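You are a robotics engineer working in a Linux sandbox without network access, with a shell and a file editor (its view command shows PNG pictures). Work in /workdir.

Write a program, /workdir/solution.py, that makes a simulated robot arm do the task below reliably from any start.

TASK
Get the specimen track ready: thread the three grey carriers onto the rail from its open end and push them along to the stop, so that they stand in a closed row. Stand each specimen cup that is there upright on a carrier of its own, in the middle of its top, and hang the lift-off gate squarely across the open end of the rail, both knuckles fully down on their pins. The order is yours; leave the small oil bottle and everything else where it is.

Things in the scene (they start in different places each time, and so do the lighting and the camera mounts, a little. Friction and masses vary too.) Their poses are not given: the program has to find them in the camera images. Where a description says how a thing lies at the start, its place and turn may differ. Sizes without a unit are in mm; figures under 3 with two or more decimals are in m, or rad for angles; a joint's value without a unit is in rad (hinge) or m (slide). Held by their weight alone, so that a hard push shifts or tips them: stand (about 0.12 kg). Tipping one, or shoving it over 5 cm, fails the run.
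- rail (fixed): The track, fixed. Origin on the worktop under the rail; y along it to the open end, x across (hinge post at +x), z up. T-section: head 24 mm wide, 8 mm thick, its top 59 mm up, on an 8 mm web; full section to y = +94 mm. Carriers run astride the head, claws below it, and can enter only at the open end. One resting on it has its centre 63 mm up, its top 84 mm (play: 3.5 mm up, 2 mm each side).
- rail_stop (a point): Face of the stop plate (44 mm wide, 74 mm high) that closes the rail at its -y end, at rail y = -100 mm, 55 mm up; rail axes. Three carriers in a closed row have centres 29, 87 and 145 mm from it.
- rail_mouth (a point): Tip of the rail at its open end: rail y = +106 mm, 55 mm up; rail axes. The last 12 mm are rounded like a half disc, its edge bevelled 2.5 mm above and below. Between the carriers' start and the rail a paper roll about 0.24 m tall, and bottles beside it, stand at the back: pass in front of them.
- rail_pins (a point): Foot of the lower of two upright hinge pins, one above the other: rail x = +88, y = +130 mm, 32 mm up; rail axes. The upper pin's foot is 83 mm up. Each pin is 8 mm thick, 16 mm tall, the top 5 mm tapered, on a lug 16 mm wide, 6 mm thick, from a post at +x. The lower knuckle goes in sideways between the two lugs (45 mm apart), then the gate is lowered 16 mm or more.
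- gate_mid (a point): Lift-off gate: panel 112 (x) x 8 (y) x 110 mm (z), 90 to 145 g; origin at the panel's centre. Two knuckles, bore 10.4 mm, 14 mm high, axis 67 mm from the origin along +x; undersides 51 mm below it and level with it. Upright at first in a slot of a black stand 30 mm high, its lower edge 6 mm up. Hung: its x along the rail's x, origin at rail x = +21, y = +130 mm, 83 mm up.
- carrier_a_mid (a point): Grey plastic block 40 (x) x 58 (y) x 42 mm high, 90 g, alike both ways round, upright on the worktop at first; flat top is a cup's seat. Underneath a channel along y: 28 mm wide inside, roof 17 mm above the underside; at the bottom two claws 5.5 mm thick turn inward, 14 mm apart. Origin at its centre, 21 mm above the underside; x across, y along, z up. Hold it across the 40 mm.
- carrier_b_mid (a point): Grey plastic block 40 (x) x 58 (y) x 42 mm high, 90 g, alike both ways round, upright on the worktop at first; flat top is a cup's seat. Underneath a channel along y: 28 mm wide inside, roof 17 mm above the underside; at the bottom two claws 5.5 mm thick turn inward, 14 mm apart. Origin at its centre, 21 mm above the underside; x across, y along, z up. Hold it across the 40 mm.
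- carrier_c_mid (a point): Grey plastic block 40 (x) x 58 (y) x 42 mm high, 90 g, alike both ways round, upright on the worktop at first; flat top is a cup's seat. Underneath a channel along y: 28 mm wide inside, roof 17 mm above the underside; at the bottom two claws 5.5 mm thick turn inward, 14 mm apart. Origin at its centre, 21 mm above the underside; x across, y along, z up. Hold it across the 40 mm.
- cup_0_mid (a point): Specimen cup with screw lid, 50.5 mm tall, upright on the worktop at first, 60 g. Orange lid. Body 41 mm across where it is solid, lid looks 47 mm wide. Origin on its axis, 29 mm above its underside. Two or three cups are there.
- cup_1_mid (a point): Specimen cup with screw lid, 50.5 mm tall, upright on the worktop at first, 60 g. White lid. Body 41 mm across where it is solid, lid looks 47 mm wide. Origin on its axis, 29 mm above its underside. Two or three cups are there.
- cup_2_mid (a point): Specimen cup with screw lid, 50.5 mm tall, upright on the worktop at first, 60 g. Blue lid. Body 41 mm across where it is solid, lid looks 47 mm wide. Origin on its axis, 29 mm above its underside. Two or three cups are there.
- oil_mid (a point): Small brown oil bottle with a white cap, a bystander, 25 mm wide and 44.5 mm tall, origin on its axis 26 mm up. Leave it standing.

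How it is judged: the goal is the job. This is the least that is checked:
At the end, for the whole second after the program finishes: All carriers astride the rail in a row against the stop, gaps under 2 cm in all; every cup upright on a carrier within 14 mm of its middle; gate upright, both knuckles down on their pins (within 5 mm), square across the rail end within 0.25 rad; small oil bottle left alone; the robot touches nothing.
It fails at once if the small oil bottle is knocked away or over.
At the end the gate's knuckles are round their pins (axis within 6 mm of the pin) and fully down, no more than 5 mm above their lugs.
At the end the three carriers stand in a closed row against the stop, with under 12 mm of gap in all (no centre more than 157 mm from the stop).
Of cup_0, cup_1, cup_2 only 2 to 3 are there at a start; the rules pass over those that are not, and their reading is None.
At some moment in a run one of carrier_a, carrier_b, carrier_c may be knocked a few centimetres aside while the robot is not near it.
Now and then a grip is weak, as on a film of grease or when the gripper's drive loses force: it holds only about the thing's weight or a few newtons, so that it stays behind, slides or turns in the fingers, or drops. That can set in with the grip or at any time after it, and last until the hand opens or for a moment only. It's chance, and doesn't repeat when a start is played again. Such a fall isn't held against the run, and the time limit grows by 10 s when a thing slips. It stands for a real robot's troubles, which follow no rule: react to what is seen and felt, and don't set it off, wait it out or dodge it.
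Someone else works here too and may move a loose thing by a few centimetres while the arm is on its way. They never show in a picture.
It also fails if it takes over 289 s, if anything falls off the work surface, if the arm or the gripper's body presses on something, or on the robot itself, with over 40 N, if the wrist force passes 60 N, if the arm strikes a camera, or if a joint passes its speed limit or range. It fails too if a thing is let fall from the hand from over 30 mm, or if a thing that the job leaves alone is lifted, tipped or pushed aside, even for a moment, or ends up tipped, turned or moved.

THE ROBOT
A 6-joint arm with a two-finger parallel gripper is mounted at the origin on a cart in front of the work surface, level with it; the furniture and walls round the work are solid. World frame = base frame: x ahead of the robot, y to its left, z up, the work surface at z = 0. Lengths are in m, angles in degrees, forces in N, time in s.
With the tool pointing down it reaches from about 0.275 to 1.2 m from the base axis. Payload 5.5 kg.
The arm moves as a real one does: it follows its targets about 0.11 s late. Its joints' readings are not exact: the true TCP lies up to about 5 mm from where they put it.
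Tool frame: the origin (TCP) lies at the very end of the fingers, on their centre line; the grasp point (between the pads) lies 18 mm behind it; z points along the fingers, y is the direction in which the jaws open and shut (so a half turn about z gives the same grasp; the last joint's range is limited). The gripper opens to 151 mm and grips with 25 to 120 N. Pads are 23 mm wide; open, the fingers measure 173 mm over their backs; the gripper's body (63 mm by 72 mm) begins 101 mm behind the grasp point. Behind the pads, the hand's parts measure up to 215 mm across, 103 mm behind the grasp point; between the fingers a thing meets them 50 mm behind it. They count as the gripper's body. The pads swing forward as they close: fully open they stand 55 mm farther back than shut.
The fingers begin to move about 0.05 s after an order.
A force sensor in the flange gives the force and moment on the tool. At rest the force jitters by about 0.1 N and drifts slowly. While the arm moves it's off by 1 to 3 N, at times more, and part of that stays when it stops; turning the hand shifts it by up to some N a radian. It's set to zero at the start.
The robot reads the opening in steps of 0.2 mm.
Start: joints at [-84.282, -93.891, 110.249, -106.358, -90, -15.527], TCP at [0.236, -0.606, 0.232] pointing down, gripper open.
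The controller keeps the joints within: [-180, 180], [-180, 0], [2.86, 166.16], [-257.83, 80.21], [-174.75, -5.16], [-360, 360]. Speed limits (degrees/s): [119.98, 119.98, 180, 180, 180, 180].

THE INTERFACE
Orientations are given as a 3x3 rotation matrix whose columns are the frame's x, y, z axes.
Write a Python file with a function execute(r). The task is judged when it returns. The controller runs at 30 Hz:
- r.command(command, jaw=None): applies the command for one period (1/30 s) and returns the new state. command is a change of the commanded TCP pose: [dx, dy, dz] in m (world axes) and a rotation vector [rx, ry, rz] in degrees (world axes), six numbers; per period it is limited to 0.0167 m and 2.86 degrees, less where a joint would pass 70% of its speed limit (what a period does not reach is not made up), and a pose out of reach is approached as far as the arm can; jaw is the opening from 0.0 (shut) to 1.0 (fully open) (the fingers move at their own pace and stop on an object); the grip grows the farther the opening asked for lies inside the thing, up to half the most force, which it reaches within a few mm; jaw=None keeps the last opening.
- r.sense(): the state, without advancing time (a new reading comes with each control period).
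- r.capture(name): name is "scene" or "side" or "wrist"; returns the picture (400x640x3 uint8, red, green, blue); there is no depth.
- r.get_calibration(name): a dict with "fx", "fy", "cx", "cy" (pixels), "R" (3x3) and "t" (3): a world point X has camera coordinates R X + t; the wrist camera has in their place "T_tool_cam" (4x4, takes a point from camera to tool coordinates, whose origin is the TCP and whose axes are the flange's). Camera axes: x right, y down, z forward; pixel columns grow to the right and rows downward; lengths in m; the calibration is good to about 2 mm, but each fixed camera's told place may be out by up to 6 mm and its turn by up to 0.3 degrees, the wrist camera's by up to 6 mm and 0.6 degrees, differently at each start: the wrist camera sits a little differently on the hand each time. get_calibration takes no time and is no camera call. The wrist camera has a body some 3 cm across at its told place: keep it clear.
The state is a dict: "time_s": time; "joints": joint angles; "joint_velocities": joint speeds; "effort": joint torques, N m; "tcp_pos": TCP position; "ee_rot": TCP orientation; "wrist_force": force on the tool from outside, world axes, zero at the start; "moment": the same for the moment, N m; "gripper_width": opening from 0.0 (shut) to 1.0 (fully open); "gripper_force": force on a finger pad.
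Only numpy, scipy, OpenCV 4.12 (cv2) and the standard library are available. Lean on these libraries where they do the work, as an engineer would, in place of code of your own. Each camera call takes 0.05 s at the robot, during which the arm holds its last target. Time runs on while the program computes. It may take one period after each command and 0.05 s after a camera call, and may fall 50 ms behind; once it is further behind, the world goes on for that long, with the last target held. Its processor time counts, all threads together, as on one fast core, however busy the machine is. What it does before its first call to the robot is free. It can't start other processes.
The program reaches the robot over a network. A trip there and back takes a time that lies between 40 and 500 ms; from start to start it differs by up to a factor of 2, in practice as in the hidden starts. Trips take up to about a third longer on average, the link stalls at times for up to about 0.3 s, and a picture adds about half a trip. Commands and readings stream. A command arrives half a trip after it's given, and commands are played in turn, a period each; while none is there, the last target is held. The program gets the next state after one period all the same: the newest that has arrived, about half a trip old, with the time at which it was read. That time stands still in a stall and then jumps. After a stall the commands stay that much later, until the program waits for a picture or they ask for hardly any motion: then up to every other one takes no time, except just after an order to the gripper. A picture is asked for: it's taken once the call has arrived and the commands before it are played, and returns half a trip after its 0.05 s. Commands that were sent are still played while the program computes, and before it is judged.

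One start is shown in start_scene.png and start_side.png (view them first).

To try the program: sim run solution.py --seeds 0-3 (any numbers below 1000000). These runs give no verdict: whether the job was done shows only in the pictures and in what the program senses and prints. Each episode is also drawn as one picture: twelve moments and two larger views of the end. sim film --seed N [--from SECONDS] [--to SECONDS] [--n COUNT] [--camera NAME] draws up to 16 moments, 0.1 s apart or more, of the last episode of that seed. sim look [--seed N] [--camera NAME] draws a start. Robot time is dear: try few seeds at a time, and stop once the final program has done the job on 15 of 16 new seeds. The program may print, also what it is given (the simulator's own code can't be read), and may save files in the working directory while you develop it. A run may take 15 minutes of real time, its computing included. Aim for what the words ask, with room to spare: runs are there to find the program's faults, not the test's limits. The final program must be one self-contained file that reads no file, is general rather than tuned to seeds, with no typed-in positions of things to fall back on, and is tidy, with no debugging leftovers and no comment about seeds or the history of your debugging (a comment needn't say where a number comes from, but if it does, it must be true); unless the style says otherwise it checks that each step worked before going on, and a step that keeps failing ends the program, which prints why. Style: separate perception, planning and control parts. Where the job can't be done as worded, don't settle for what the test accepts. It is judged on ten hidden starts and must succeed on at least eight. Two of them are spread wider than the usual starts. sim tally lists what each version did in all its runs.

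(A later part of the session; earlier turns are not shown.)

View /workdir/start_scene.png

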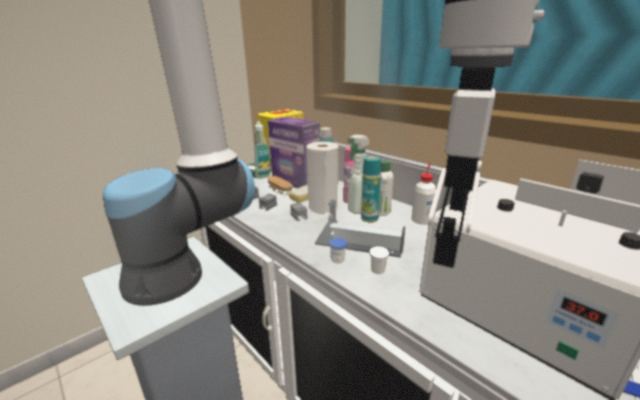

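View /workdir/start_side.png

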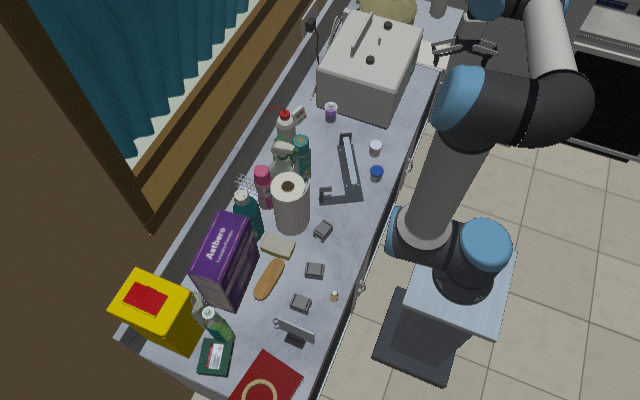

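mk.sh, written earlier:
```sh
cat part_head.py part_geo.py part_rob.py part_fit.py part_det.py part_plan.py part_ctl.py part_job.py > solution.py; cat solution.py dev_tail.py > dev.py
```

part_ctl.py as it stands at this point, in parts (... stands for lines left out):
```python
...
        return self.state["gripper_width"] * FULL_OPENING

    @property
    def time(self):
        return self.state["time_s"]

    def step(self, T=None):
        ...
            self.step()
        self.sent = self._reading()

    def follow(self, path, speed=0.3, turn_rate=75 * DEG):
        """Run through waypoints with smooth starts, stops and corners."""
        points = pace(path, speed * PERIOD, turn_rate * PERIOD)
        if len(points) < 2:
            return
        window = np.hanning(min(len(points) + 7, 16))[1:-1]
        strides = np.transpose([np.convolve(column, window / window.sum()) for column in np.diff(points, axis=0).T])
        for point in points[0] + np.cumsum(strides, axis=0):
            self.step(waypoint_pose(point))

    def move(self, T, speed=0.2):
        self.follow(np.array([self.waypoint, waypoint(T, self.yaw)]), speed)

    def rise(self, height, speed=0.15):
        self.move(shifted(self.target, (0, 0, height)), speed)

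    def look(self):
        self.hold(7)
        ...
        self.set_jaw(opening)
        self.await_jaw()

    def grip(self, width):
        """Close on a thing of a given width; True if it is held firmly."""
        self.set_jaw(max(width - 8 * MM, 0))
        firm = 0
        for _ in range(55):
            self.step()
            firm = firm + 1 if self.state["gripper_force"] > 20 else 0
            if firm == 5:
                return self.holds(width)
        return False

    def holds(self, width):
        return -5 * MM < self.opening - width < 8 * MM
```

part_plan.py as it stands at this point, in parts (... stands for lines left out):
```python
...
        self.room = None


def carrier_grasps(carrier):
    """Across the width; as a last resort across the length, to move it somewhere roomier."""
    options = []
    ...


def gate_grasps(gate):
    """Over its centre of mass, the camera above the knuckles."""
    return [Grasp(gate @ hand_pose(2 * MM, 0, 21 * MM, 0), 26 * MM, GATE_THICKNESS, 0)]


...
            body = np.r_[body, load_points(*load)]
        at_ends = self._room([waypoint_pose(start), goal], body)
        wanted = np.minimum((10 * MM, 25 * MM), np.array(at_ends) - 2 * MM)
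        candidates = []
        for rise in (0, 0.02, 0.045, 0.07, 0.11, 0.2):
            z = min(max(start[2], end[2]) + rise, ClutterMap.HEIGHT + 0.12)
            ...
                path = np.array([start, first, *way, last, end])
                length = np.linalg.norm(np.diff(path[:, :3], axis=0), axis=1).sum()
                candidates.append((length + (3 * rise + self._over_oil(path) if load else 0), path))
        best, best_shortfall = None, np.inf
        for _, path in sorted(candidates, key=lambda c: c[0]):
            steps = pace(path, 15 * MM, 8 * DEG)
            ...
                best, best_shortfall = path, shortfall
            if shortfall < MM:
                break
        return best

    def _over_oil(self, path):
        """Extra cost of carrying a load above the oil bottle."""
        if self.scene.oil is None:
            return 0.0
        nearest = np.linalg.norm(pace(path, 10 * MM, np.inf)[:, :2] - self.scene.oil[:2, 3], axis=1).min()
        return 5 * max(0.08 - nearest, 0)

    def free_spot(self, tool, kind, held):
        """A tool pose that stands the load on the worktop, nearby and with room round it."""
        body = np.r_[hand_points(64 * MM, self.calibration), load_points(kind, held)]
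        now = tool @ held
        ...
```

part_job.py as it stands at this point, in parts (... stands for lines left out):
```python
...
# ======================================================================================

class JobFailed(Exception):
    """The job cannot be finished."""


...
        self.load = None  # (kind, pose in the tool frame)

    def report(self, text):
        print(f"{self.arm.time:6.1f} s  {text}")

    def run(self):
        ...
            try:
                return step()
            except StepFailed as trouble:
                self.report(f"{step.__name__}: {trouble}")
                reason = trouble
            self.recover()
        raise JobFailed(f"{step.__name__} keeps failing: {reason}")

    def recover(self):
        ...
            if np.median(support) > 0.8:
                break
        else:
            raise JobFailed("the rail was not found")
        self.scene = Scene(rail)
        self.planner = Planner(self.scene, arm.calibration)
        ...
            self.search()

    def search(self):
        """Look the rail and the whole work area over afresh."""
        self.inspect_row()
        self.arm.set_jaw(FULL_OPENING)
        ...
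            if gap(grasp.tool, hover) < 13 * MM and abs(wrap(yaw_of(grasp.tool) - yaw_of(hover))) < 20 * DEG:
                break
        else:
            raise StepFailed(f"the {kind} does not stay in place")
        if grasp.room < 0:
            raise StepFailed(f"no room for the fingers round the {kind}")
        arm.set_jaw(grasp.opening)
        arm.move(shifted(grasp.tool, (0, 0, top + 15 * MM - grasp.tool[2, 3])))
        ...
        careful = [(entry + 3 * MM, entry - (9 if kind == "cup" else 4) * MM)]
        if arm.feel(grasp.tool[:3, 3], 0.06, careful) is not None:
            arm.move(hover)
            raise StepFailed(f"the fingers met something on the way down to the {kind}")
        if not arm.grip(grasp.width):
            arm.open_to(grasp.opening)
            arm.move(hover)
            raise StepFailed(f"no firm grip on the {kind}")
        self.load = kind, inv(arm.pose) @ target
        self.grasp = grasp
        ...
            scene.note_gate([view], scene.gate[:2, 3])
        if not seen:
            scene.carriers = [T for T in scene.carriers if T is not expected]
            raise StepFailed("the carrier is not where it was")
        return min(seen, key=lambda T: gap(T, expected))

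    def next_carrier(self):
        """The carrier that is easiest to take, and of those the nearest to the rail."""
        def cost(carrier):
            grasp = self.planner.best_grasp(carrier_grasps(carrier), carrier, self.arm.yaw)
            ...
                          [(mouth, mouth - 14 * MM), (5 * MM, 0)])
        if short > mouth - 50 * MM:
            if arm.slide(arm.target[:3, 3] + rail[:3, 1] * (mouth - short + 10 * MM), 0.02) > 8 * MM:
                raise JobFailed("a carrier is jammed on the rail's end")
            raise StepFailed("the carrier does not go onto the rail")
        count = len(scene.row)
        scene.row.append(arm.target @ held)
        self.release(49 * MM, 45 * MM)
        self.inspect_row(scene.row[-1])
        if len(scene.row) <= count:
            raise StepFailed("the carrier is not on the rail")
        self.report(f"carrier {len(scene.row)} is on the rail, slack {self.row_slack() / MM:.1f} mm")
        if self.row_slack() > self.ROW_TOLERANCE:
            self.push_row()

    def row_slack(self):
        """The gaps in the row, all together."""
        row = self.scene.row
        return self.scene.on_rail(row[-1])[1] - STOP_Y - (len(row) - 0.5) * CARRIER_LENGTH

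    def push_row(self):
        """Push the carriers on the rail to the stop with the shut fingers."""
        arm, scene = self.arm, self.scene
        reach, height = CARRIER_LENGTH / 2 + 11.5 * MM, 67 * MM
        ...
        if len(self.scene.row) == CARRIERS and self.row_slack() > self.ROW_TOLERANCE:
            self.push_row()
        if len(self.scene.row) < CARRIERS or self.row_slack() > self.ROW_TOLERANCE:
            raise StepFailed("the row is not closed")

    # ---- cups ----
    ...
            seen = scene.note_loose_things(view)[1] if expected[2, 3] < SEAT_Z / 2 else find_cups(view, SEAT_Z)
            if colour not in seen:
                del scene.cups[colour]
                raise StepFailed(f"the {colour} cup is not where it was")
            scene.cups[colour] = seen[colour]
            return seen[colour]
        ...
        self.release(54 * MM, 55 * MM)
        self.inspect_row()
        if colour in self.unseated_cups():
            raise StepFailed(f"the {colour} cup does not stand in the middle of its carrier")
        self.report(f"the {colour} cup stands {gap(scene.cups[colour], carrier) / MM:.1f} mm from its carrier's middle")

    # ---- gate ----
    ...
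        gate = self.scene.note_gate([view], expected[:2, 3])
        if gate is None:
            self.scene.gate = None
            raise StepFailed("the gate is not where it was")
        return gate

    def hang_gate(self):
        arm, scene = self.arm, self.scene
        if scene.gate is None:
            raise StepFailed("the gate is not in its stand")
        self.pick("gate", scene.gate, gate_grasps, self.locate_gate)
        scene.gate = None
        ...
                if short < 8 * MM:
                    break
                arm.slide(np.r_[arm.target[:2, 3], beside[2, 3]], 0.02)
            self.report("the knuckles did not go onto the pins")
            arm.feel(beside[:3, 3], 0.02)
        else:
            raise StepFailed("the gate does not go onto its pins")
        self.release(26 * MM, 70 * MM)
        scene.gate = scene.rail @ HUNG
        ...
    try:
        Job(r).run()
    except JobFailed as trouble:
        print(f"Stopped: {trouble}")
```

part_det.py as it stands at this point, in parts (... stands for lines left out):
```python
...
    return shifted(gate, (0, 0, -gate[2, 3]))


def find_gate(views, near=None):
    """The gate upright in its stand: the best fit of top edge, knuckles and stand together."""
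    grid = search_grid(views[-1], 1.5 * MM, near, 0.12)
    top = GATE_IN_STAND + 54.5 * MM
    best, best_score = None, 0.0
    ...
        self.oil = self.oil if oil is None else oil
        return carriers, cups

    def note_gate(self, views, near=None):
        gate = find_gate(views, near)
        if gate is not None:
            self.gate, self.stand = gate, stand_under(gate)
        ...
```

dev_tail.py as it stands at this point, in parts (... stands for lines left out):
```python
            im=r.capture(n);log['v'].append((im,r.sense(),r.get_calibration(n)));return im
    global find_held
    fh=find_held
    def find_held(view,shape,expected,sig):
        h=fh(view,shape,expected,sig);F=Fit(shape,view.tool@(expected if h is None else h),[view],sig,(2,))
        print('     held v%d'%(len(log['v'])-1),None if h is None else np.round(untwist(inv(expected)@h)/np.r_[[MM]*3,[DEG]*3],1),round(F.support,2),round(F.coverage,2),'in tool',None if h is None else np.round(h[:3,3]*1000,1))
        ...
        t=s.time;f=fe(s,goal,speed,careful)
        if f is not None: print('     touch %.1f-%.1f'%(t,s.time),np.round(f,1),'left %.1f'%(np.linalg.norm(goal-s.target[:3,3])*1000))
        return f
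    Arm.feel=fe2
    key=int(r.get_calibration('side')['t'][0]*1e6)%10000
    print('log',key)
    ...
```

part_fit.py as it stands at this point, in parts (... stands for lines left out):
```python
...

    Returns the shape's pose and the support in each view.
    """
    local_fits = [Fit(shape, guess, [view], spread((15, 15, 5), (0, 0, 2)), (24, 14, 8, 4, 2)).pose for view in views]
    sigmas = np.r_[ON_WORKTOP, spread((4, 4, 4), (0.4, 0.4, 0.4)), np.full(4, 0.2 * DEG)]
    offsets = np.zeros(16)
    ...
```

```bash
cd /workdir; python3 - <<'E'
s=open('part_ctl.py').read()
s=s.replace('''    def follow(self, path, speed=0.3, turn_rate=75 * DEG):
        """Run through waypoints with smooth starts, stops and corners."""
        points = pace(path, speed * PERIOD, turn_rate * PERIOD)
        if len(points) < 2:
            return
''','''    def follow(self, path, speed=0.3, turn_rate=75 * DEG, loaded=False):
        """Run through waypoints with smooth starts, stops and corners.

        With a load the arm brakes, and False is returned, as soon as the grip weakens.
        """
        points = pace(path, speed * PERIOD, turn_rate * PERIOD)
        if len(points) < 2:
            return True
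''').replace('''        for point in points[0] + np.cumsum(strides, axis=0):
            self.step(waypoint_pose(point))
''','''        points = np.cumsum(np.r_[points[:1], strides], axis=0)
        index, rate, last = 0.0, 1.0, len(points) - 1
        while index < last and rate > 0:
            if rate < 1 or (loaded and not self.grip_is_firm):
                rate -= 0.25
            index = min(index + rate, last)
            self.step(waypoint_pose(np.array([np.interp(index, np.arange(last + 1), column) for column in points.T])))
        return index == last
''')
s=s.replace('''    def move(self, T, speed=0.2):
        self.follow(np.array([self.waypoint, waypoint(T, self.yaw)]), speed)

    def rise(self, height, speed=0.15):
        self.move(shifted(self.target, (0, 0, height)), speed)
''','''    def move(self, T, speed=0.2, loaded=False):
        return self.follow(np.array([self.waypoint, waypoint(T, self.yaw)]), speed, loaded=loaded)

    def rise(self, height, speed=0.15, loaded=False):
        return self.move(shifted(self.target, (0, 0, height)), speed, loaded)
''')
s=s.replace('''    @property
    def time(self):''','''    @property
    def grip_is_firm(self):
        return self.state["gripper_force"] > self.FIRM_GRIP

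    @property
    def time(self):''')
s=s.replace("    LEAD =","    FIRM_GRIP = 35.0  # N; a sound grip gives about 60\n    LEAD =")
a=s.index("    def grip(self");b=s.index("    def holds(")
s=s[:a]+'''    def grip(self, width):
        """Close gently on a thing of a given width; True if it is held firmly."""
        squeezed = max(width - 8 * MM, 0)
        for opening in np.linspace(self.asked_opening, squeezed, int((self.asked_opening - squeezed) / (2 * MM)) + 2):
            self.set_jaw(opening)
            self.step()
        firm = 0
        for _ in range(40):
            self.step()
            firm = firm + 1 if self.grip_is_firm else 0
            if firm == 3:
                return self.holds(width)
        return False

'''+s[b:]
open('part_ctl.py','w').write(s)

s=open('part_plan.py').read()
s=s.replace('''    """Over its centre of mass, the camera above the knuckles."""
    return [Grasp(gate @ hand_pose(2 * MM, 0, 21 * MM, 0), 26 * MM, GATE_THICKNESS, 0)]''','''    """Over its centre of mass, the camera above the knuckles, and deep: should it slide, it comes to
    stand on the worktop while it is still between the fingers."""
    return [Grasp(gate @ hand_pose(2 * MM, 0, 3 * MM, 0), 26 * MM, GATE_THICKNESS, 0)]''')
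a=s.index("        candidates = []");b=s.index("        best, best_shortfall = None")
s=s[:a]+'''        lengthwise = load is not None and load[0] == "gate"
        candidates = []
        for rise in (0, 0.012, 0.025, 0.045, 0.07, 0.11, 0.2):
            z = min(max(start[2], end[2]) + rise, ClutterMap.HEIGHT + 0.12)
            first, last = np.r_[start[:2], z, start[3:]], np.r_[end[:2], z, end[3:]]
            ways = [[]]
            for lane in np.arange(NEAREST_X, 0.5, 0.02):
                for turn in (0, -30 * DEG, -60 * DEG) if lengthwise else (0,):
                    way = np.array([first + share * (last - first) for share in (0.2, 0.8)])
                    way[:, 0], way[:, 3] = lane, way[:, 3] + turn
                    ways.append(way)
            for way in ways:
                path = np.array([start, first, *way, last, end])
                legs = np.diff(path, axis=0)
                cost = np.maximum(np.linalg.norm(legs[:, :3], axis=1), 0.15 * abs(legs[:, 3])).sum()
                candidates.append((cost + (8 * rise + self._over_oil(path, load) if load else 0), path))
'''+s[b:]
a=s.index("    def _over_oil");b=s.index("def pace(")
s=s[:a]+'''    def _over_oil(self, path, load):
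        """Extra cost of carrying a load above the oil bottle, onto which it could fall."""
        if self.scene.oil is None:
            return 0.0
        steps = pace(path, 15 * MM, 15 * DEG)
        offsets = (self.scene.oil[:2, 3] - steps[:, :2]) @ (1, 1j) * np.exp(-1j * steps[:, 3])
        outline = np.unique(load_points(*load)[:, :2].round(3) @ (1, -1j))
        return 12 * max(0.05 - np.abs(offsets[:, None] - outline).min(), 0)

    def free_spot(self, tool, kind, held, room):
        """A tool pose that stands the load on the worktop, nearby and with the given room round it."""
        body = np.r_[hand_points(56 * MM, self.calibration), load_points(kind, held)]
        now = tool @ held
        x, y = now[:2, 3]
        places = [(x + dx, y + dy) for dx in np.arange(-5, 6) * 0.02 for dy in np.arange(-7, 8) * 0.02]
        places = sorted((p for p in places if p == (x, y) or NEAREST_X < p[0]), key=lambda p: np.hypot(p[0] - x, p[1] - y))
        best, most = None, -np.inf
        for place in places:
            spot = pose(*place, 0, yaw_of(now)) @ inv(held)
            found = min(self._room([spot], body))
            if found > most:
                best, most = spot, found
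            if found >= room:
                break
        return best


'''+s[b:]
open('part_plan.py','w').write(s)
E
cat > part_job.py <<'E'
# ======================================================================================
# The job
# ======================================================================================

class JobFailed(Exception):
    """The job cannot be finished."""


class Job:
    TRIES = 5
    ROW_TOLERANCE = 2.5 * MM
    SEAT_TOLERANCE = 6 * MM

    # Viewpoints (x, y, z, yaw) with the hand above the tall things or in front of them. The first
    # five see the rail, from yaws and heights that differ as the calibration needs.
    SURVEY = [(0.42, -0.30, 0.28, -60), (0.49, -0.19, 0.21, 20), (0.47, -0.12, 0.18, -70),
              (0.47, -0.29, 0.28, -170), (0.45, 0.03, 0.28, -180), (0.45, 0.29, 0.28, -180)]
    SEARCH = [(0.45, -0.33, 0.28, -160), (0.47, -0.15, 0.28, -180), (0.45, 0.1, 0.28, -180), (0.45, 0.33, 0.28, -180)]

    # How well a held thing's pose is known from the pick, and how far it may slip before it is gripped anew.
    LOOSENESS = {"carrier": spread((2, 0.5, 1.5), (1, 0.3, 1)), "cup": spread((1.5, 1.5, 1.5), (0, 0, 0)),
                 "gate": spread((1, 1.5, 1.5), (0.5, 1, 1))}
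    SLIP_LIMITS = {"carrier": (2.5 * MM, 2 * DEG), "cup": (6 * MM, 5 * DEG), "gate": (4 * MM, 2.5 * DEG)}

    def __init__(self, robot):
        self.arm = Arm(robot)
        self.scene = self.planner = None
        self.colours = set()  # of the cups that are there
        self.load = None

    def report(self, text):
        print(f"{self.arm.time:6.1f} s  {text}")

    def run(self):
        self.survey()
        while len(self.scene.row) < CARRIERS:
            self.attempt(self.mount_carrier)
        self.attempt(self.close_row)
        for _ in range(2 * len(LIDS)):
            if self.unseated_cups():
                self.attempt(self.seat_cup)
        self.attempt(self.close_row)
        self.attempt(self.hang_gate)
        self.final_check()

    def attempt(self, step):
        for _ in range(self.TRIES):
            try:
                return step()
            except StepFailed as trouble:
                self.report(f"{step.__name__}: {trouble}")
                reason = trouble
            self.recover()
        raise JobFailed(f"{step.__name__} keeps failing: {reason}")

    def recover(self):
        """Empty the hand and look for whatever is missing: first nearby, then everywhere."""
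        if self.load:
            self.put_down(3 * MM)
        if self.something_missing():
            self.look_around()
        if self.something_missing():
            self.search()

    def something_missing(self):
        scene = self.scene
        carriers = len(scene.carriers) + len(scene.row)
        return carriers < CARRIERS or len(self.colours) < 2 or self.colours - set(scene.cups) or scene.gate is None

    # ---- looking ----

    def tour(self, viewpoints):
        self.arm.rise(viewpoints[0][2] - self.arm.target[2, 3])
        self.arm.set_jaw(FULL_OPENING)
        views = []
        for x, y, z, yaw in viewpoints:
            self.arm.move(hand_pose(x, y, z, yaw * DEG), 0.3)
            views.append(self.arm.look())
        return views

    def survey(self):
        """Calibrate on the rail, find the things, and map the clutter round them."""
        calibration = self.arm.calibration
        views = self.tour(self.SURVEY)
        for view in views[0], views[3]:
            rail, support = calibrate(calibration, views[:5], RAIL, find_rail(view))
            if np.median(support) > 0.8:
                break
        else:
            raise JobFailed("the rail was not found")
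        self.scene = scene = Scene(rail)
        self.planner = Planner(scene, calibration)
        for view in views:
            view.refresh()
            scene.note_loose_things(view)
        scene.note_gate(views[-1])
        scene.clutter = ClutterMap(views, scene.things())
        self.colours = set(scene.cups)
        self.report(f"found {len(scene.carriers)} carriers and the cups: {', '.join(sorted(self.colours))}")
        if self.something_missing():
            self.search()

    def look_around(self):
        """A wide view of the worktop below the hand."""
        arm = self.arm
        arm.rise(0.24 - arm.target[2, 3], 0.25)
        arm.open_to(FULL_OPENING)
        view = arm.look()
        self.scene.note_loose_things(view)
        if self.scene.gate is None:
            self.scene.note_gate(view)

    def search(self):
        """Look the rail and the whole work area over afresh."""
        self.inspect_row()
        views = self.tour(self.SEARCH)
        self.scene.carriers = []
        for view in views:
            self.scene.note_loose_things(view)
        if self.scene.gate is None:
            self.scene.note_gate(views[-1])
        self.colours |= set(self.scene.cups)

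    def inspect_row(self, newcomer=None):
        self.travel(self.scene.rail @ hand_pose(0, 15 * MM, 0.2, -np.pi / 2), 64 * MM)
        self.scene.note_row(self.arm.look(), newcomer)

    # ---- handling ----

    def travel(self, goal, opening):
        """Go somewhere with the hand empty."""
        arm = self.arm
        arm.set_jaw(opening)
        arm.follow(self.planner.route(arm.waypoint, goal, max(opening, min(arm.opening, 64 * MM))))
        arm.await_jaw()

    def carry(self, goal, watchful=True):
        """Take the load somewhere; if watchful, stop on the way when the grip weakens."""
        arm = self.arm
        path = self.planner.route(arm.waypoint, goal, arm.opening, (self.load.kind, self.load.held))
        return arm.follow(path, 0.2, 65 * DEG, loaded=watchful)

    def pick(self, kind, shape, target, grasps, locate):
        """Hover over a thing until it is seen where it is expected, then take it. Returns its pose."""
        arm = self.arm
        top = target[2, 3] + SOLIDS[kind][:, 4].max()
        grasp = self.planner.best_grasp(grasps(target), target, arm.yaw)
        for _ in range(4):
            hover = shifted(grasp.tool, (0, 0, top + 35 * MM - grasp.tool[2, 3]))
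            self.travel(hover, grasp.opening)
            target = locate(arm.look(), target)
            grasp = self.planner.best_grasp(grasps(target), target, arm.yaw)
            if gap(grasp.tool, hover) < 13 * MM and abs(wrap(yaw_of(grasp.tool) - yaw_of(hover))) < 20 * DEG:
                break
        else:
            raise StepFailed(f"the {kind} does not stay in place")
        if grasp.room < -MM:
            raise StepFailed(f"no room for the fingers round the {kind}")
        arm.set_jaw(grasp.opening)
        arm.move(shifted(grasp.tool, (0, 0, top + 15 * MM - grasp.tool[2, 3])))
        arm.await_jaw()
        arm.tare()
        entry = top - grasp.tool[2, 3] - setback(grasp.opening)
        careful = [(entry + 3 * MM, entry - (9 if kind == "cup" else 4) * MM)]
        if arm.feel(grasp.tool[:3, 3], 0.06, careful) is not None:
            arm.rise(hover[2, 3] - arm.target[2, 3])
            raise StepFailed(f"the fingers met something on the way down to the {kind}")
        if not arm.grip(grasp.width):
            self.release(grasp.opening, hover[2, 3] - arm.target[2, 3])
            raise StepFailed(f"no firm grip on the {kind}")
        self.load = Load(kind, shape, grasp, inv(arm.pose) @ target)
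        return target

    def check_load(self):
        """Look at the thing in the hand; returns the view, and whether it sits as it was gripped."""
        arm, load = self.arm, self.load
        view = arm.look()
        if not arm.holds(load.grasp.width):
            self.load = None
            raise StepFailed(f"the {load.kind} has left the hand")
        held = find_held(view, load.shape, load.held, self.LOOSENESS[load.kind])
        if held is None:
            return view, False
        load.held = held
        slip = untwist(inv(load.as_gripped) @ held)
        distance, angle = self.SLIP_LIMITS[load.kind]
        return view, arm.grip_is_firm and np.linalg.norm(slip[:3]) < distance and np.linalg.norm(slip[3:]) < angle

    def require_steady(self):
        view, steady = self.check_load()
        if not steady:
            raise StepFailed(f"the {self.load.kind} slips in the fingers")
        return view

    def lift(self, height):
        """Raise a thing just gripped, and make sure that it has come along."""
        arm = self.arm
        start = arm.target
        if not (arm.rise(height, 0.07, loaded=True) and self.check_load()[1]):
            kind = self.load.kind
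            self.lower_and_release(start[:3, 3], height)
            raise StepFailed(f"the {kind} slips as it is lifted")

    def lower(self, goal, doubt):
        """Lower the load until it stands, which it may do up to `doubt` above the goal."""
        self.arm.tare()
        self.arm.slide(goal, 0.04, [(doubt, 0)])

    def lower_and_release(self, goal, doubt):
        if self.arm.holds(self.load.grasp.width):
            self.lower(goal, doubt)
        self.release(self.load.grasp.opening, 75 * MM)

    def release(self, opening, rise):
        self.arm.open_to(opening)
        self.load = None
        self.arm.rise(rise)

    def put_down(self, room):
        """Stand the load on the nearest part of the worktop that leaves `room` round it."""
        arm, load = self.arm, self.load
        spot = self.planner.free_spot(arm.target, load.kind, load.held, room)
        height = np.clip(arm.target[2, 3] - spot[2, 3], 2 * MM, 20 * MM)
        self.carry(shifted(spot, (0, 0, height)), watchful=False)
        self.lower_and_release(spot[:3, 3] - (0, 0, 2 * MM), 20 * MM)
        self.scene.note_loose_things(arm.look())

    # ---- carriers ----

    def locate_carrier(self, view, expected):
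        scene = self.scene
        seen, _ = scene.note_loose_things(view)
        if scene.gate is not None and gap(scene.gate, view.tool) < 0.16:
            scene.note_gate(view, scene.gate[:2, 3])
        seen = [T for T in seen if gap(T, expected) < 0.06]
        if not seen:
            scene.carriers = [T for T in scene.carriers if T is not expected]
            raise StepFailed("the carrier is not where it was")
        return min(seen, key=lambda T: gap(T, expected))

    def next_carrier(self):
        """The carrier that is easiest to take, and of those the nearest to the rail."""
        def cost(carrier):
            grasp = self.planner.best_grasp(carrier_grasps(carrier), carrier, self.arm.yaw)
            return grasp.cost + max(10 - grasp.room / MM, 0) + 10 * gap(carrier, self.scene.rail)

        if not self.scene.carriers:
            raise StepFailed("a carrier is missing; it may have fallen over")
        return min(self.scene.carriers, key=cost)

    def mount_carrier(self):
        arm, scene = self.arm, self.scene
        carrier = self.pick("carrier", CARRIER, self.next_carrier(), carrier_grasps, self.locate_carrier)
        scene.carriers = [T for T in scene.carriers if T is not carrier]
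        load = self.load
        if load.grasp.width != CARRIER_WIDTH:
            arm.rise(55 * MM, 0.07)
            self.put_down(30 * MM)
            raise StepFailed("the carrier had to be moved clear of its neighbours first")
        if load.held[0, 1] > 0:  # either end may lead: take the one on the camera's side
            load.held = load.as_gripped = load.held @ pose(yaw=np.pi)
        self.lift(18 * MM)
        self.thread_carrier()
        count = len(scene.row)
        scene.row.append(arm.target @ load.held)
        self.release(49 * MM, 45 * MM)
        self.inspect_row(scene.row[-1])
        if len(scene.row) == count:
            raise StepFailed("the carrier is not on the rail")
        self.report(f"carrier {len(scene.row)} is on the rail, gaps {self.row_slack() / MM:.1f} mm")
        if self.row_slack() > self.ROW_TOLERANCE:
            self.push_row()

    def thread_carrier(self):
        """Line the held carrier up with the rail's open end and slide it on until it meets the stop or the row."""
        arm, scene, load = self.arm, self.scene, self.load
        riding = RIDING_Z + RIDING_PLAY / 2
        touching = MOUTH_Y + CARRIER_LENGTH / 2
        before_mouth = pose(0, touching + 8 * MM, riding)
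        arrived = False
        while not arrived:
            arrived = self.carry(scene.rail @ before_mouth @ inv(load.held))
            view = self.require_steady()
        rail = scene.rail_seen_in(view, [(view.tool @ load.held, bounds("carrier"))])
        arm.move(rail @ before_mouth @ inv(load.held))
        arm.tare()
        beyond_home = STOP_Y + (len(scene.row) + 0.5) * CARRIER_LENGTH - 3 * MM
        run = touching - beyond_home
        goal = (rail @ pose(0, beyond_home, riding) @ inv(load.held))[:3, 3]
        entered = run - arm.slide(goal, 0.07, [(run, run - 14 * MM), (5 * MM, 0)])
        if entered < 50 * MM:
            if arm.slide(arm.target[:3, 3] + rail[:3, 1] * (entered + 10 * MM), 0.02) > 8 * MM:
                raise JobFailed("a carrier is jammed on the rail's end")
            raise StepFailed("the carrier does not go onto the rail")

    def row_slack(self):
        """The gaps in the row, all together."""
        row = self.scene.row
        return self.scene.on_rail(row[-1])[1] - STOP_Y - (len(row) - 0.5) * CARRIER_LENGTH

    def push_row(self):
        """Push the carriers on the rail to the stop with the shut fingers."""
        arm, scene = self.arm, self.scene
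        pad_half_width, standoff = 11.5 * MM, 8 * MM
        behind = scene.on_rail(scene.row[-1])[1] + CARRIER_LENGTH / 2 + pad_half_width + standoff
        start = scene.rail @ hand_pose(0, behind, 68 * MM, -np.pi / 2)
        self.travel(shifted(start, (0, 0, 80 * MM)), 0.0)
        arm.move(shifted(start, (0, 0, 25 * MM)))
        arm.tare()
        if arm.feel(start[:3, 3], 0.03, [(21 * MM, 12 * MM)]) is None:
            run = standoff + self.row_slack() + 6 * MM
            arm.feel(start[:3, 3] - scene.rail[:3, 1] * run, 0.03, [(11 * MM, 0)])
            arm.move(shifted(arm.target, scene.rail[:3, 1] * standoff))
        arm.rise(80 * MM)
        self.inspect_row()
        self.report(f"pushed the row, gaps {self.row_slack() / MM:.1f} mm")

    def close_row(self):
        if self.row_slack() > self.ROW_TOLERANCE:
            self.push_row()
        if self.row_slack() > self.ROW_TOLERANCE:
            raise StepFailed("the row is not closed")

    # ---- cups ----

    def unseated_cups(self):
        scene = self.scene
        self.colours |= set(scene.cups)
        seated = {colour for colour, cup in scene.cups.items()
                  if scene.seat_of(cup) is not None and gap(cup, scene.row[scene.seat_of(cup)]) < self.SEAT_TOLERANCE}
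        return self.colours - seated

    def next_cup(self):
        """A cup that stands badly on the row, or else the one with most room round it."""
        def ease(colour):
            cup = self.scene.cups[colour]
            grasp = self.planner.best_grasp(cup_grasps(cup), cup, self.arm.yaw)
            return cup[2, 3] > SEAT_Z / 2, min(grasp.room, 12 * MM)

        waiting = sorted(self.unseated_cups() & set(self.scene.cups))
        if not waiting:
            raise StepFailed("a cup is missing; it may have fallen over")
        return max(waiting, key=ease)

    def seat_cup(self):
        arm, scene = self.arm, self.scene
        if not self.unseated_cups():
            return
        colour = self.next_cup()

        def locate(view, expected):
            seen = scene.note_loose_things(view)[1] if expected[2, 3] < SEAT_Z / 2 else find_cups(view, SEAT_Z)
            del scene.cups[colour]
            if colour not in seen:
                raise StepFailed(f"the {colour} cup is not where it was")
            scene.cups[colour] = seen[colour]
            return seen[colour]

        self.pick("cup", LIDS[colour], scene.cups[colour], cup_grasps, locate)
        del scene.cups[colour]
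        self.lift(18 * MM)

        taken = {scene.seat_of(cup) for cup in scene.cups.values()}
        carrier = next(T for i, T in enumerate(scene.row) if i not in taken)
        seat = pose(*carrier[:2, 3], SEAT_Z)
        narrow = [grasp for grasp in cup_grasps(seat) if grasp.opening < 60 * MM]
        down = hand_pose(0, 0, 0, yaw_of(self.planner.best_grasp(narrow, None, arm.yaw).tool))

        def over_seat(height):
            return shifted(down, seat[:3, 3] + (0, 0, height) - apply(down, self.load.held[:3, 3]))

        while not self.carry(over_seat(18 * MM)) and gap(arm.target, seat) > 12 * MM:
            self.require_steady()
        _, steady = self.check_load()
        arm.move(over_seat(np.clip(arm.target[2, 3] - over_seat(0)[2, 3], 2 * MM, 18 * MM)))
        self.lower(over_seat(-4 * MM)[:3, 3], (9 if steady else 22) * MM)
        scene.cups[colour] = seat
        self.release(54 * MM, 55 * MM)
        self.inspect_row()
        if colour in self.unseated_cups():
            raise StepFailed(f"the {colour} cup does not stand in the middle of its carrier")
        self.report(f"the {colour} cup stands {gap(scene.cups[colour], carrier) / MM:.1f} mm from its carrier's middle")

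    # ---- gate ----

    def locate_gate(self, view, expected):
        gate = self.scene.note_gate(view, expected[:2, 3])
        if gate is None:
            self.scene.gate = None
            raise StepFailed("the gate is not where it was")
        return gate

    def hang_gate(self):
        scene = self.scene
        if scene.gate is None:
            raise StepFailed("the gate is not in its stand")
        self.pick("gate", GATE, scene.gate, gate_grasps, self.locate_gate)
        self.lift(38 * MM)
        scene.gate = None
        try:
            self.bring_gate_onto_pins()
        except StepFailed as trouble:
            raise JobFailed(f"{trouble}; a gate outside its stand cannot be taken up again") from trouble
        self.release(24 * MM, 90 * MM)
        scene.gate = scene.rail @ HUNG
        view = self.arm.look()
        rail = scene.rail_seen_in(view, [(scene.gate, bounds("gate", -55 * MM))])
        fit = Fit(GATE, rail @ HUNG, [view], spread((1.5, 4, 2), (1, 2, 4)), (8, 5, 3, 2))
        offset, turn = hinge_error(rail, fit.pose)
        self.report(f"the knuckles are {offset / MM:.1f} mm from their seats, the gate {turn / DEG:.1f} degrees off square")
        if fit.support < 0.45 or offset > 4 * MM or turn > 8 * DEG:
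            raise JobFailed("the gate does not hang as it should")

    def bring_gate_onto_pins(self):
        """Sideways between the lugs, then down until the knuckles rest on them."""
        arm, scene, load = self.arm, self.scene, self.load
        lift, aside = 21 * MM, 22 * MM
        beside_pins = pose(-aside, 0, lift) @ HUNG
        for _ in range(2 * self.TRIES):
            arrived = self.carry(scene.rail @ beside_pins @ inv(load.held))
            view, steady = self.check_load()
            if not steady:
                self.regrip_gate()
            if not (steady and arrived):
                continue
            rail = scene.rail_seen_in(view, [(view.tool @ load.held, bounds("gate", -55 * MM))])
            beside, down = rail @ beside_pins @ inv(load.held), rail @ HUNG @ inv(load.held)
            arm.move(beside)
            arm.tare()
            if arm.feel(down[:3, 3] + (0, 0, lift), 0.04, [(aside - 3 * MM, 9 * MM)]) is None:
                arm.slide(down[:3, 3] - (0, 0, 5 * MM), 0.04, [(lift + 2 * MM, 14 * MM), (7 * MM, 0)])
                view, _ = self.check_load()
                if hinge_error(rail, view.tool @ load.held)[0] < 4 * MM:
                    return
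                arm.slide(np.r_[arm.target[:2, 3], beside[2, 3]], 0.02)
            self.report("the knuckles did not go onto the pins")
            if arm.slide(beside[:3, 3], 0.02) > 10 * MM:
                raise StepFailed("the gate is caught on the hinge post")
        raise StepFailed("the gate does not go onto its pins")

    def regrip_gate(self):
        """Stand a slipping gate on its lower edge, and grip it anew with the fingers still round it."""
        arm, load = self.arm, self.load
        self.report("the gate slips in the fingers")
        if gap(arm.target, self.scene.stand) < 0.1:
            self.carry(self.planner.clear_of_stand(arm.target), watchful=False)
        upright = pose(*(arm.target @ load.held)[:2, 3], 55 * MM, yaw_of(arm.target))
        self.lower(np.r_[arm.target[:2, 3], gate_grasps(upright)[0].tool[2, 3]], 60 * MM)
        for _ in range(self.TRIES):
            arm.open_to(16 * MM)
            view = arm.look()
            seen = [find_held(view, GATE, start, self.LOOSENESS["gate"]) for start in (inv(view.tool) @ upright, load.held)]
            gate = next((view.tool @ held for held in seen if held is not None), upright)
            tool = gate_grasps(pose(*gate[:3, 3], yaw_of(gate)))[0].tool
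            arm.move(tool, 0.04)
            if arm.grip(GATE_THICKNESS):
                load.held = inv(arm.pose) @ gate
                self.check_load()
                load.as_gripped = load.held
                return
        raise StepFailed("no firm grip on the gate")

    def final_check(self):
        self.inspect_row()
        if self.row_slack() > 2 * self.ROW_TOLERANCE or self.unseated_cups():
            raise JobFailed("the row or a cup has shifted since it was put in place")
        self.report("the track is ready")


def execute(r):
    cv2.setNumThreads(1)
    try:
        Job(r).run()
    except (JobFailed, StepFailed) as trouble:
        print(f"Stopped: {trouble}")
E
python3 - <<'E'
s=open('part_det.py').read()
s=s.replace("def find_gate(views, near=None):","def find_gate(view, near=None):").replace("search_grid(views[-1], 1.5 * MM, near, 0.12)","search_grid(view, 1.5 * MM, near, 0.12)")
a=s.index("def find_gate");b=s.index("def find_held")
s=s[:a]+s[a:b].replace("views","[view]")+'''def hinge_error(rail, gate):
    """How far the farther knuckle is from its seat on the pin, and how far the gate is from square."""
    knuckles = [(KNUCKLE_X, 0, 0), (KNUCKLE_X, 0, -51 * MM)]
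    offsets = apply(gate, knuckles) - apply(rail @ HUNG, knuckles)
    offsets[:, 2] = np.maximum(offsets[:, 2], 0)
    return np.linalg.norm(offsets, axis=1).max(), abs(wrap(yaw_of(gate) - yaw_of(rail)))


'''+s[b:]
s=s.replace("""    def note_gate(self, views, near=None):
        gate = find_gate(views, near)""","""    def note_gate(self, view, near=None):
        gate = find_gate(view, near)""")
open('part_det.py','w').write(s)
s=open('part_fit.py').read()
s=s.replace("""    local_fits = [Fit""","""    calibration.errors, calibration.done = np.zeros(10), False
    for view in views:
        view.refresh()
    local_fits = [Fit""")
open('part_fit.py','w').write(s)
s=open('part_plan.py').read()
s=s.replace("def carrier_grasps(",'''class Load:
    """A thing in the hand: its pose in the tool frame now, and when it was gripped."""

    def __init__(self, kind, shape, grasp, held):
        self.kind, self.shape, self.grasp = kind, shape, grasp
        self.held = self.as_gripped = held


def carrier_grasps(''')
s=s.replace('''        return best


def pace(''','''        return best

    def clear_of_stand(self, tool):
        """A tool pose from which the held gate comes down in the stand's slot, or else beside the stand."""
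        across = apply(inv(self.scene.stand), tool[:3, 3])[1]
        if abs(across) < MM or abs(across) > 45 * MM:
            return tool
        return shifted(tool, self.scene.stand[:3, 1] * (np.sign(across) * 45 * MM - across))


def pace(''')
open('part_plan.py','w').write(s)
E
sed -i "s/    Arm.feel=fe2/    Arm.feel=fe2\n    ro=Planner.route\n    def ro2(s,a,g,o,load=None):\n        import time;t=time.process_time();p=ro(s,a,g,o,load);t=time.process_time()-t\n        if t>.25 or (load and load[0]=='gate'): print('     route %.2f'%t,np.round(p[:,:4]*[1000,1000,1000,57.3]).astype(int).tolist())\n        return p\n    Planner.route=ro2/" dev_tail.py
sh mk.sh; sim run dev.py --seeds 3-6
```

```text
seed 3: ran (182.77 s, 5.38 s of it while the program computed)
  peaks (forces smoothed over 0.04 s; joint_speed as a share of its limit): {'wrist_N': 43.02, 'joint_speed': 0.62}; upsets: ['carrier_a was moved 25 mm at 5.7 s', 'carrier_c knocked at 32.2 s']
  printed:
    log 9252
      12.6 s  found 3 carriers and the cups: blue, orange, white
         touch 20.6-21.7 [-4.7 -0.2 16.7] left 4.4
      23.0 s  mount_carrier: the carrier slips as it is lifted
         held v9 [ 0.5  0.2 -0.2  0.   0.   0. ] 1.0 0.83 in tool [ 0.  -0.  16.7]
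         held v10 [-0.1  0.1 -0.1 -0.  -0.  -0. ] 1.0 0.85 in tool [-0.   0.  16.8]
         rail [-0.07 -0.05  0.07 -0.01]
         touch 33.9-39.1 [-3.8  5.6  2.6] left 2.6
      41.5 s  carrier 1 is on the rail, gaps -0.1 mm
      44.4 s  mount_carrier: the carrier is not where it was
         touch 55.2-57.2 [-5.  -0.8 16.3] left 2.0
      58.9 s  mount_carrier: the carrier had to be moved clear of its neighbours first
         held v17 [ 0.3  0.5 -0.1  0.1  0.   0.1] 1.0 0.83 in tool [ 0.  -0.1 16.6]
         held v18 [-0.1  0.1 -0.1  0.1 -0.  -0. ] 1.0 0.85 in tool [-0.1 -0.  16.6]
         rail [-0.08 -0.06  0.01  0.  ]
         touch 69.0-73.3 [-4.5  6.4  2.2] left 2.5
      75.6 s  carrier 2 is on the rail, gaps 0.1 mm
      84.5 s  mount_carrier: the carrier slips as it is lifted
         held v23 [ 0.3  0.4 -0.2  0.   0.   0.1] 1.0 0.83 in tool [ 0.1 -0.1 16.6]
         held v24 [-0.   0.1 -0.1  0.1 -0.  -0.1] 1.0 0.85 in tool [-0.  -0.  16.7]
         rail [-0.1  -0.08  0.04 -0.  ]
         touch 97.0-100.4 [-3.9  5.9  2.3] left 2.6
     102.7 s  carrier 3 is on the rail, gaps 0.2 mm
         held v27 [ 0.3 -1.3 -1.3  0.   0.  -0. ] 1.0 0.52 in tool [-1.  -0.  21.7]
         held v28 [ 0.1 -0.2 -0.4  0.   0.   0. ] 1.0 0.52 in tool [-1.2  0.1 22.2]
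         touch 113.2-114.5 [-3.3  3.6 14.4] left 2.3
     118.6 s  the blue cup stands 1.0 mm from its carrier's middle
         held v31 [ 0.4  0.3 -0.1 -0.   0.   0. ] 1.0 0.58 in tool [-0.5  0.1 20.6]
     128.7 s  seat_cup: the cup slips as it is lifted
         held v34 [ 0.3  0.3 -0.4 -0.   0.   0. ] 0.96 0.52 in tool [-0.5  0.3 20.8]
         held v35 [ 0.2  0.5 -0.8 -0.   0.   0. ] 1.0 0.52 in tool [-1.1  0.2 21.6]
         touch 139.9-141.2 [-4.   4.2 16.1] left 2.9
     143.5 s  the orange cup stands 1.6 mm from its carrier's middle
         held v38 [-0.9 -0.6 -1.7  0.  -0.  -0. ] 1.0 0.54 in tool [-1.1  0.2 22.2]
         held v39 [-0.1  0.  -0.2 -0.   0.   0. ] 1.0 0.54 in tool [-1.3  0.2 22.3]
         touch 153.2-154.5 [-1.3  1.3 11.5] left 2.2
     157.0 s  the white cup stands 1.8 mm from its carrier's middle
         held v42 [ 0.4  0.5 -0.1  0.   0.1 -0.1] 0.89 0.64 in tool [-1.9 -0.1  3.5]
         route 0.45 [[364, 392, 102, -16], [364, 392, 177, -16], [440, 283, 177, -66], [440, -43, 177, -37], [389, -152, 177, 33], [389, -152, 107, 33]]
         held v43 [-0.1  0.   0.4 -0.1  0.1  0.1] 0.83 0.64 in tool [-2.  -0.2  3.1]
         rail [-0.2  -0.23  0.58 -0.02]
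         touch 173.4-175.2 [-1.5 -0.1  7.2] left 3.7
         held v44 [-0.1 -0.1  0.7 -0.1  0.1 -0. ] 0.79 0.62 in tool [-2.2 -0.1  2.3]
         rail [-0.1   0.03  0.32 -0.02]
     181.4 s  the knuckles are 6.2 mm from their seats, the gate 0.1 degrees off square
    Stopped: the gate does not hang as it should
seed 4: ran (139.25 s, 3.92 s of it while the program computed)
  peaks (forces smoothed over 0.04 s; joint_speed as a share of its limit): {'wrist_N': 33.28, 'joint_speed': 0.58}
  printed:
    log 8639
      12.7 s  found 3 carriers and the cups: orange, white
      22.2 s  mount_carrier: the carrier slips as it is lifted
         touch 30.2-30.7 [-5.1  0.9 18.3] left 6.7
      31.9 s  mount_carrier: the carrier slips as it is lifted
         held v11 [ 0.6  0.3 -0.2 -0.1  0.   0. ] 1.0 0.85 in tool [-0.1 -0.1 16.7]
         held v12 [-0.  -0.1  0.1 -0.1  0.  -0. ] 1.0 0.85 in tool [ 0.  -0.  16.6]
         rail [ 0.14  0.19 -0.01 -0.  ]
         touch 43.4-48.6 [-2.4  5.9  1.5] left 2.4
      51.0 s  carrier 1 is on the rail, gaps 0.2 mm
         held v15 [ 0.6  0.2 -0.3 -0.1  0.   0. ] 1.0 0.85 in tool [-0.1 -0.1 16.8]
         held v16 [-0.  -0.1  0.1 -0.1  0.  -0. ] 1.0 0.85 in tool [ 0.  -0.  16.7]
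         rail [ 0.19  0.2   0.05 -0.01]
         touch 62.4-66.7 [-2.6  6.3  1.2] left 2.5
      69.0 s  carrier 2 is on the rail, gaps 0.2 mm
         held v19 [ 0.   0.5 -0.3 -0.1  0.   0.1] 1.0 0.85 in tool [ 0.1 -0.2 16.7]
         held v20 [-0.1 -0.1 -0.1 -0.1  0.  -0. ] 1.0 0.85 in tool [ 0.1 -0.1 16.8]
         rail [ 0.08  0.1   0.05 -0.01]
         touch 80.9-84.4 [-1.9  6.1  1.5] left 2.7
      86.7 s  carrier 3 is on the rail, gaps 0.5 mm
         held v23 [ 0.6 -0.6  0.8  0.   0.  -0. ] 1.0 0.52 in tool [ 0.2 -0.1 19.7]
         held v24 [ 0.1 -0.1  0.4  0.  -0.  -0. ] 1.0 0.52 in tool [ 0.4 -0.1 19.3]
         touch 96.5-97.7 [-3.4  2.2 15.1] left 5.2
     100.0 s  the orange cup stands 0.4 mm from its carrier's middle
         held v27 [ 0.2 -0.2  0.3  0.   0.  -0. ] 1.0 0.52 in tool [-0.3 -0.  20.2]
         held v28 [ 0.1 -0.1  0.4  0.  -0.   0. ] 1.0 0.52 in tool [-0.1 -0.1 19.8]
         touch 109.4-110.7 [-0.5  1.   6.6] left 4.9
     112.9 s  the white cup stands 0.6 mm from its carrier's middle
         held v31 [ 0.3  0.3  0.3 -0.1  0.3  0.1] 0.84 0.62 in tool [-2.  -0.1  3.1]
         route 0.22 [[458, 390, 102, -15], [458, 390, 119, -15], [420, 285, 119, -7], [420, -28, 119, 16], [505, -132, 119, 24], [505, -132, 107, 24]]
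         held v32 [ 0.  -0.   0.8 -0.1  0.1  0.1] 0.78 0.61 in tool [-2.  -0.   2.3]
         rail [-0.39 -0.23  0.34 -0.02]
         touch 127.4-129.5 [-1.2  0.2  6.1] left 4.6
         held v33 None 0.23 0.61 in tool None
         rail [-0.35 -0.1   0.13 -0.02]
     135.7 s  the knuckles are 0.9 mm from their seats, the gate 0.3 degrees off square
     137.9 s  the track is ready
seed 5: ran (151.32 s, 3.77 s of it while the program computed)
  peaks (forces smoothed over 0.04 s; joint_speed as a share of its limit): {'wrist_N': 31.04, 'joint_speed': 0.44}; upsets: ['carrier_c knocked at 54.1 s']
  printed:
    log 2524
      13.1 s  found 3 carriers and the cups: orange, white
      23.1 s  mount_carrier: the carrier slips as it is lifted
         held v9 [-0.   0.4  0.1  0.1  0.   0. ] 1.0 0.85 in tool [ 0.1 -0.2 16.4]
         held v10 [-0.1 -0.2  0.1 -0.1 -0.   0. ] 1.0 0.85 in tool [ 0.3 -0.2 16.3]
         rail [ 0.08  0.14  0.18 -0.  ]
         touch 36.1-42.0 [-4.   7.3  2.3] left 2.4
      44.5 s  carrier 1 is on the rail, gaps 0.0 mm
         held v13 [ 0.7  0.1 -0.   0.1  0.   0. ] 1.0 0.85 in tool [-0.  -0.1 16.5]
         held v14 [-0.  -0.1  0.1 -0.1  0.  -0. ] 1.0 0.85 in tool [ 0.1 -0.1 16.4]
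         rail [ 0.06  0.05  0.13 -0.01]
         touch 56.1-61.1 [-3.9  6.9  2.3] left 2.6
      63.5 s  carrier 2 is on the rail, gaps 0.2 mm
      77.4 s  mount_carrier: the carrier slips as it is lifted
         held v20 [-0.1  0.2 -0.4  0.1  0.   0. ] 1.0 0.85 in tool [-0.1 -0.2 16.7]
         held v21 [-0.  -0.3  0.2 -0.2 -0.   0.1] 1.0 0.85 in tool [ 0.2 -0.2 16.4]
         rail [ 0.11  0.16  0.22 -0.01]
         touch 90.8-94.9 [-4.3  7.4  2.1] left 2.5
      97.3 s  carrier 3 is on the rail, gaps 0.3 mm
         held v24 [ 0.5 -0.5  1.4  0.   0.   0. ] 1.0 0.52 in tool [ 0.1 -0.1 19.1]
         held v25 [ 0.1 -0.1  0.3  0.   0.  -0. ] 1.0 0.52 in tool [ 0.3 -0.2 18.7]
         touch 107.5-108.8 [-4.   4.3 22. ] left 5.6
     111.4 s  the orange cup stands 0.3 mm from its carrier's middle
         held v28 [ 0.4 -0.5  0.8  0.   0.  -0. ] 1.0 0.52 in tool [ 0.1 -0.1 19.7]
         held v29 [ 0.2 -0.1  0.4  0.   0.  -0. ] 1.0 0.52 in tool [ 0.3 -0.1 19.3]
         touch 121.6-122.8 [-2.5  2.5 15.1] left 5.2
     125.3 s  the white cup stands 0.4 mm from its carrier's middle
         held v32 [-0.1  0.5  0.4 -0.2  0.4 -0.1] 0.82 0.6 in tool [-2.4 -0.2  3. ]
         route 0.19 [[400, 396, 102, -21], [400, 396, 107, -21], [420, 293, 107, -71], [420, -15, 107, -42], [459, -118, 107, 28], [459, -118, 107, 28]]
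         held v33 [ 0.  -0.   0.8 -0.1  0.   0.1] 0.77 0.6 in tool [-2.3 -0.1  2.2]
         rail [-0.28  0.04  0.6  -0.02]
         touch 141.3-143.4 [-1.6 -0.   6.7] left 4.5
         held v34 [-0.1  0.   0.8  0.   0.1 -0.1] 0.8 0.59 in tool [-2.4 -0.2  1.3]
         rail [-0.24 -0.    0.31 -0.03]
     149.9 s  the knuckles are 5.3 mm from their seats, the gate 0.7 degrees off square
    Stopped: the gate does not hang as it should
seed 6: ran (137.22 s, 3.23 s of it while the program computed)
  peaks (forces smoothed over 0.04 s; joint_speed as a share of its limit): {'wrist_N': 24.85, 'joint_speed': 0.5}; upsets: ['carrier_a knocked at 33.8 s']
  printed:
    log 5820
      12.7 s  found 3 carriers and the cups: blue, orange, white
         held v7 [-0.2  0.2 -0.1  0.  -0.  -0.1] 1.0 0.85 in tool [ 0.1 -0.2 16.6]
         held v8 [-0.1 -0.2  0.2 -0.2  0.   0.1] 1.0 0.85 in tool [ 0.3 -0.2 16.4]
         rail [ 0.    0.12  0.12 -0.01]
         touch 25.5-30.8 [-4.5  7.6  1.8] left 2.4
      33.3 s  carrier 1 is on the rail, gaps 0.1 mm
         held v11 [ 0.6  0.  -0.1  0.1  0.   0. ] 1.0 0.85 in tool [-0.1 -0.1 16.6]
         held v12 [-0.  -0.1  0.1 -0.1  0.   0.1] 1.0 0.85 in tool [ 0.1 -0.1 16.4]
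         rail [ 0.06  0.17  0.13 -0.01]
         touch 44.3-48.9 [-3.9  6.4  2.1] left 2.5
      51.1 s  carrier 2 is on the rail, gaps 0.3 mm
         held v15 [ 0.3 -0.1 -0.2 -0.1  0.   0. ] 1.0 0.83 in tool [-0.4 -0.1 16.7]
         held v16 [-0.  -0.2  0.1 -0.1  0.   0. ] 1.0 0.83 in tool [-0.2 -0.1 16.6]
         rail [ 0.07  0.13  0.13 -0.  ]
         touch 63.8-67.4 [-3.8  7.6  2.7] left 2.6
      69.7 s  carrier 3 is on the rail, gaps 0.1 mm
         held v19 [ 0.3 -0.2  0.1  0.   0.  -0. ] 1.0 0.52 in tool [-0.2 -0.1 20.3]
         held v20 [0.  0.  0.1 0.  0.  0. ] 1.0 0.52 in tool [-0.2 -0.1 20.2]
         touch 79.2-80.3 [-2.   2.   7.7] left 4.3
      82.8 s  the blue cup stands 1.1 mm from its carrier's middle
         held v23 [ 0.5 -0.4  0.8  0.   0.  -0. ] 1.0 0.52 in tool [ 0.2 -0.1 19.7]
         held v24 [ 0.2 -0.1  0.4  0.   0.   0. ] 1.0 0.52 in tool [ 0.4 -0.2 19.3]
         touch 92.2-93.5 [-4.1  4.2 18. ] left 5.2
      95.9 s  the orange cup stands 0.3 mm from its carrier's middle
         held v27 [ 0.2 -0.2  0.1 -0.   0.  -0. ] 1.0 0.52 in tool [-0.1 -0.3 20.4]
         held v28 [ 0.3 -0.1  0.6 -0.   0.  -0. ] 1.0 0.52 in tool [ 0.2 -0.2 19.8]
         touch 106.4-107.5 [-1.1  1.2  8.3] left 4.9
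     110.1 s  the white cup stands 0.3 mm from its carrier's middle
         held v31 [ 0.2  0.5  0.6 -0.1  0.3 -0.1] 0.86 0.66 in tool [-2.2 -0.3  2.8]
         route 0.15 [[474, 398, 102, -8], [474, 398, 107, -8], [440, 289, 107, -61], [440, -36, 107, -38], [484, -144, 107, 29], [484, -144, 107, 29]]
         held v32 [-0.1  0.1  0.9  0.1  0.2  0. ] 0.79 0.64 in tool [-2.3 -0.4  1.9]
         rail [-0.25 -0.    0.5  -0.01]
         touch 125.7-127.4 [-1.2 -0.4  6.2] left 4.9
         held v33 [-0.1  0.   0.8  0.   0.2 -0.1] 0.72 0.64 in tool [-2.4 -0.4  1.1]
         rail [-0.26  0.02  0.27 -0.03]
     133.6 s  the knuckles are 1.0 mm from their seats, the gate 0.0 degrees off square
     135.9 s  the track is ready
seed 3 drawn, picture: /workdir/pics/film_23_3.png
seed 4 drawn, picture: /workdir/pics/film_23_4.png
seed 5 drawn, picture: /workdir/pics/film_23_5.png
seed 6 drawn, picture: /workdir/pics/film_23_6.png
4 run
```

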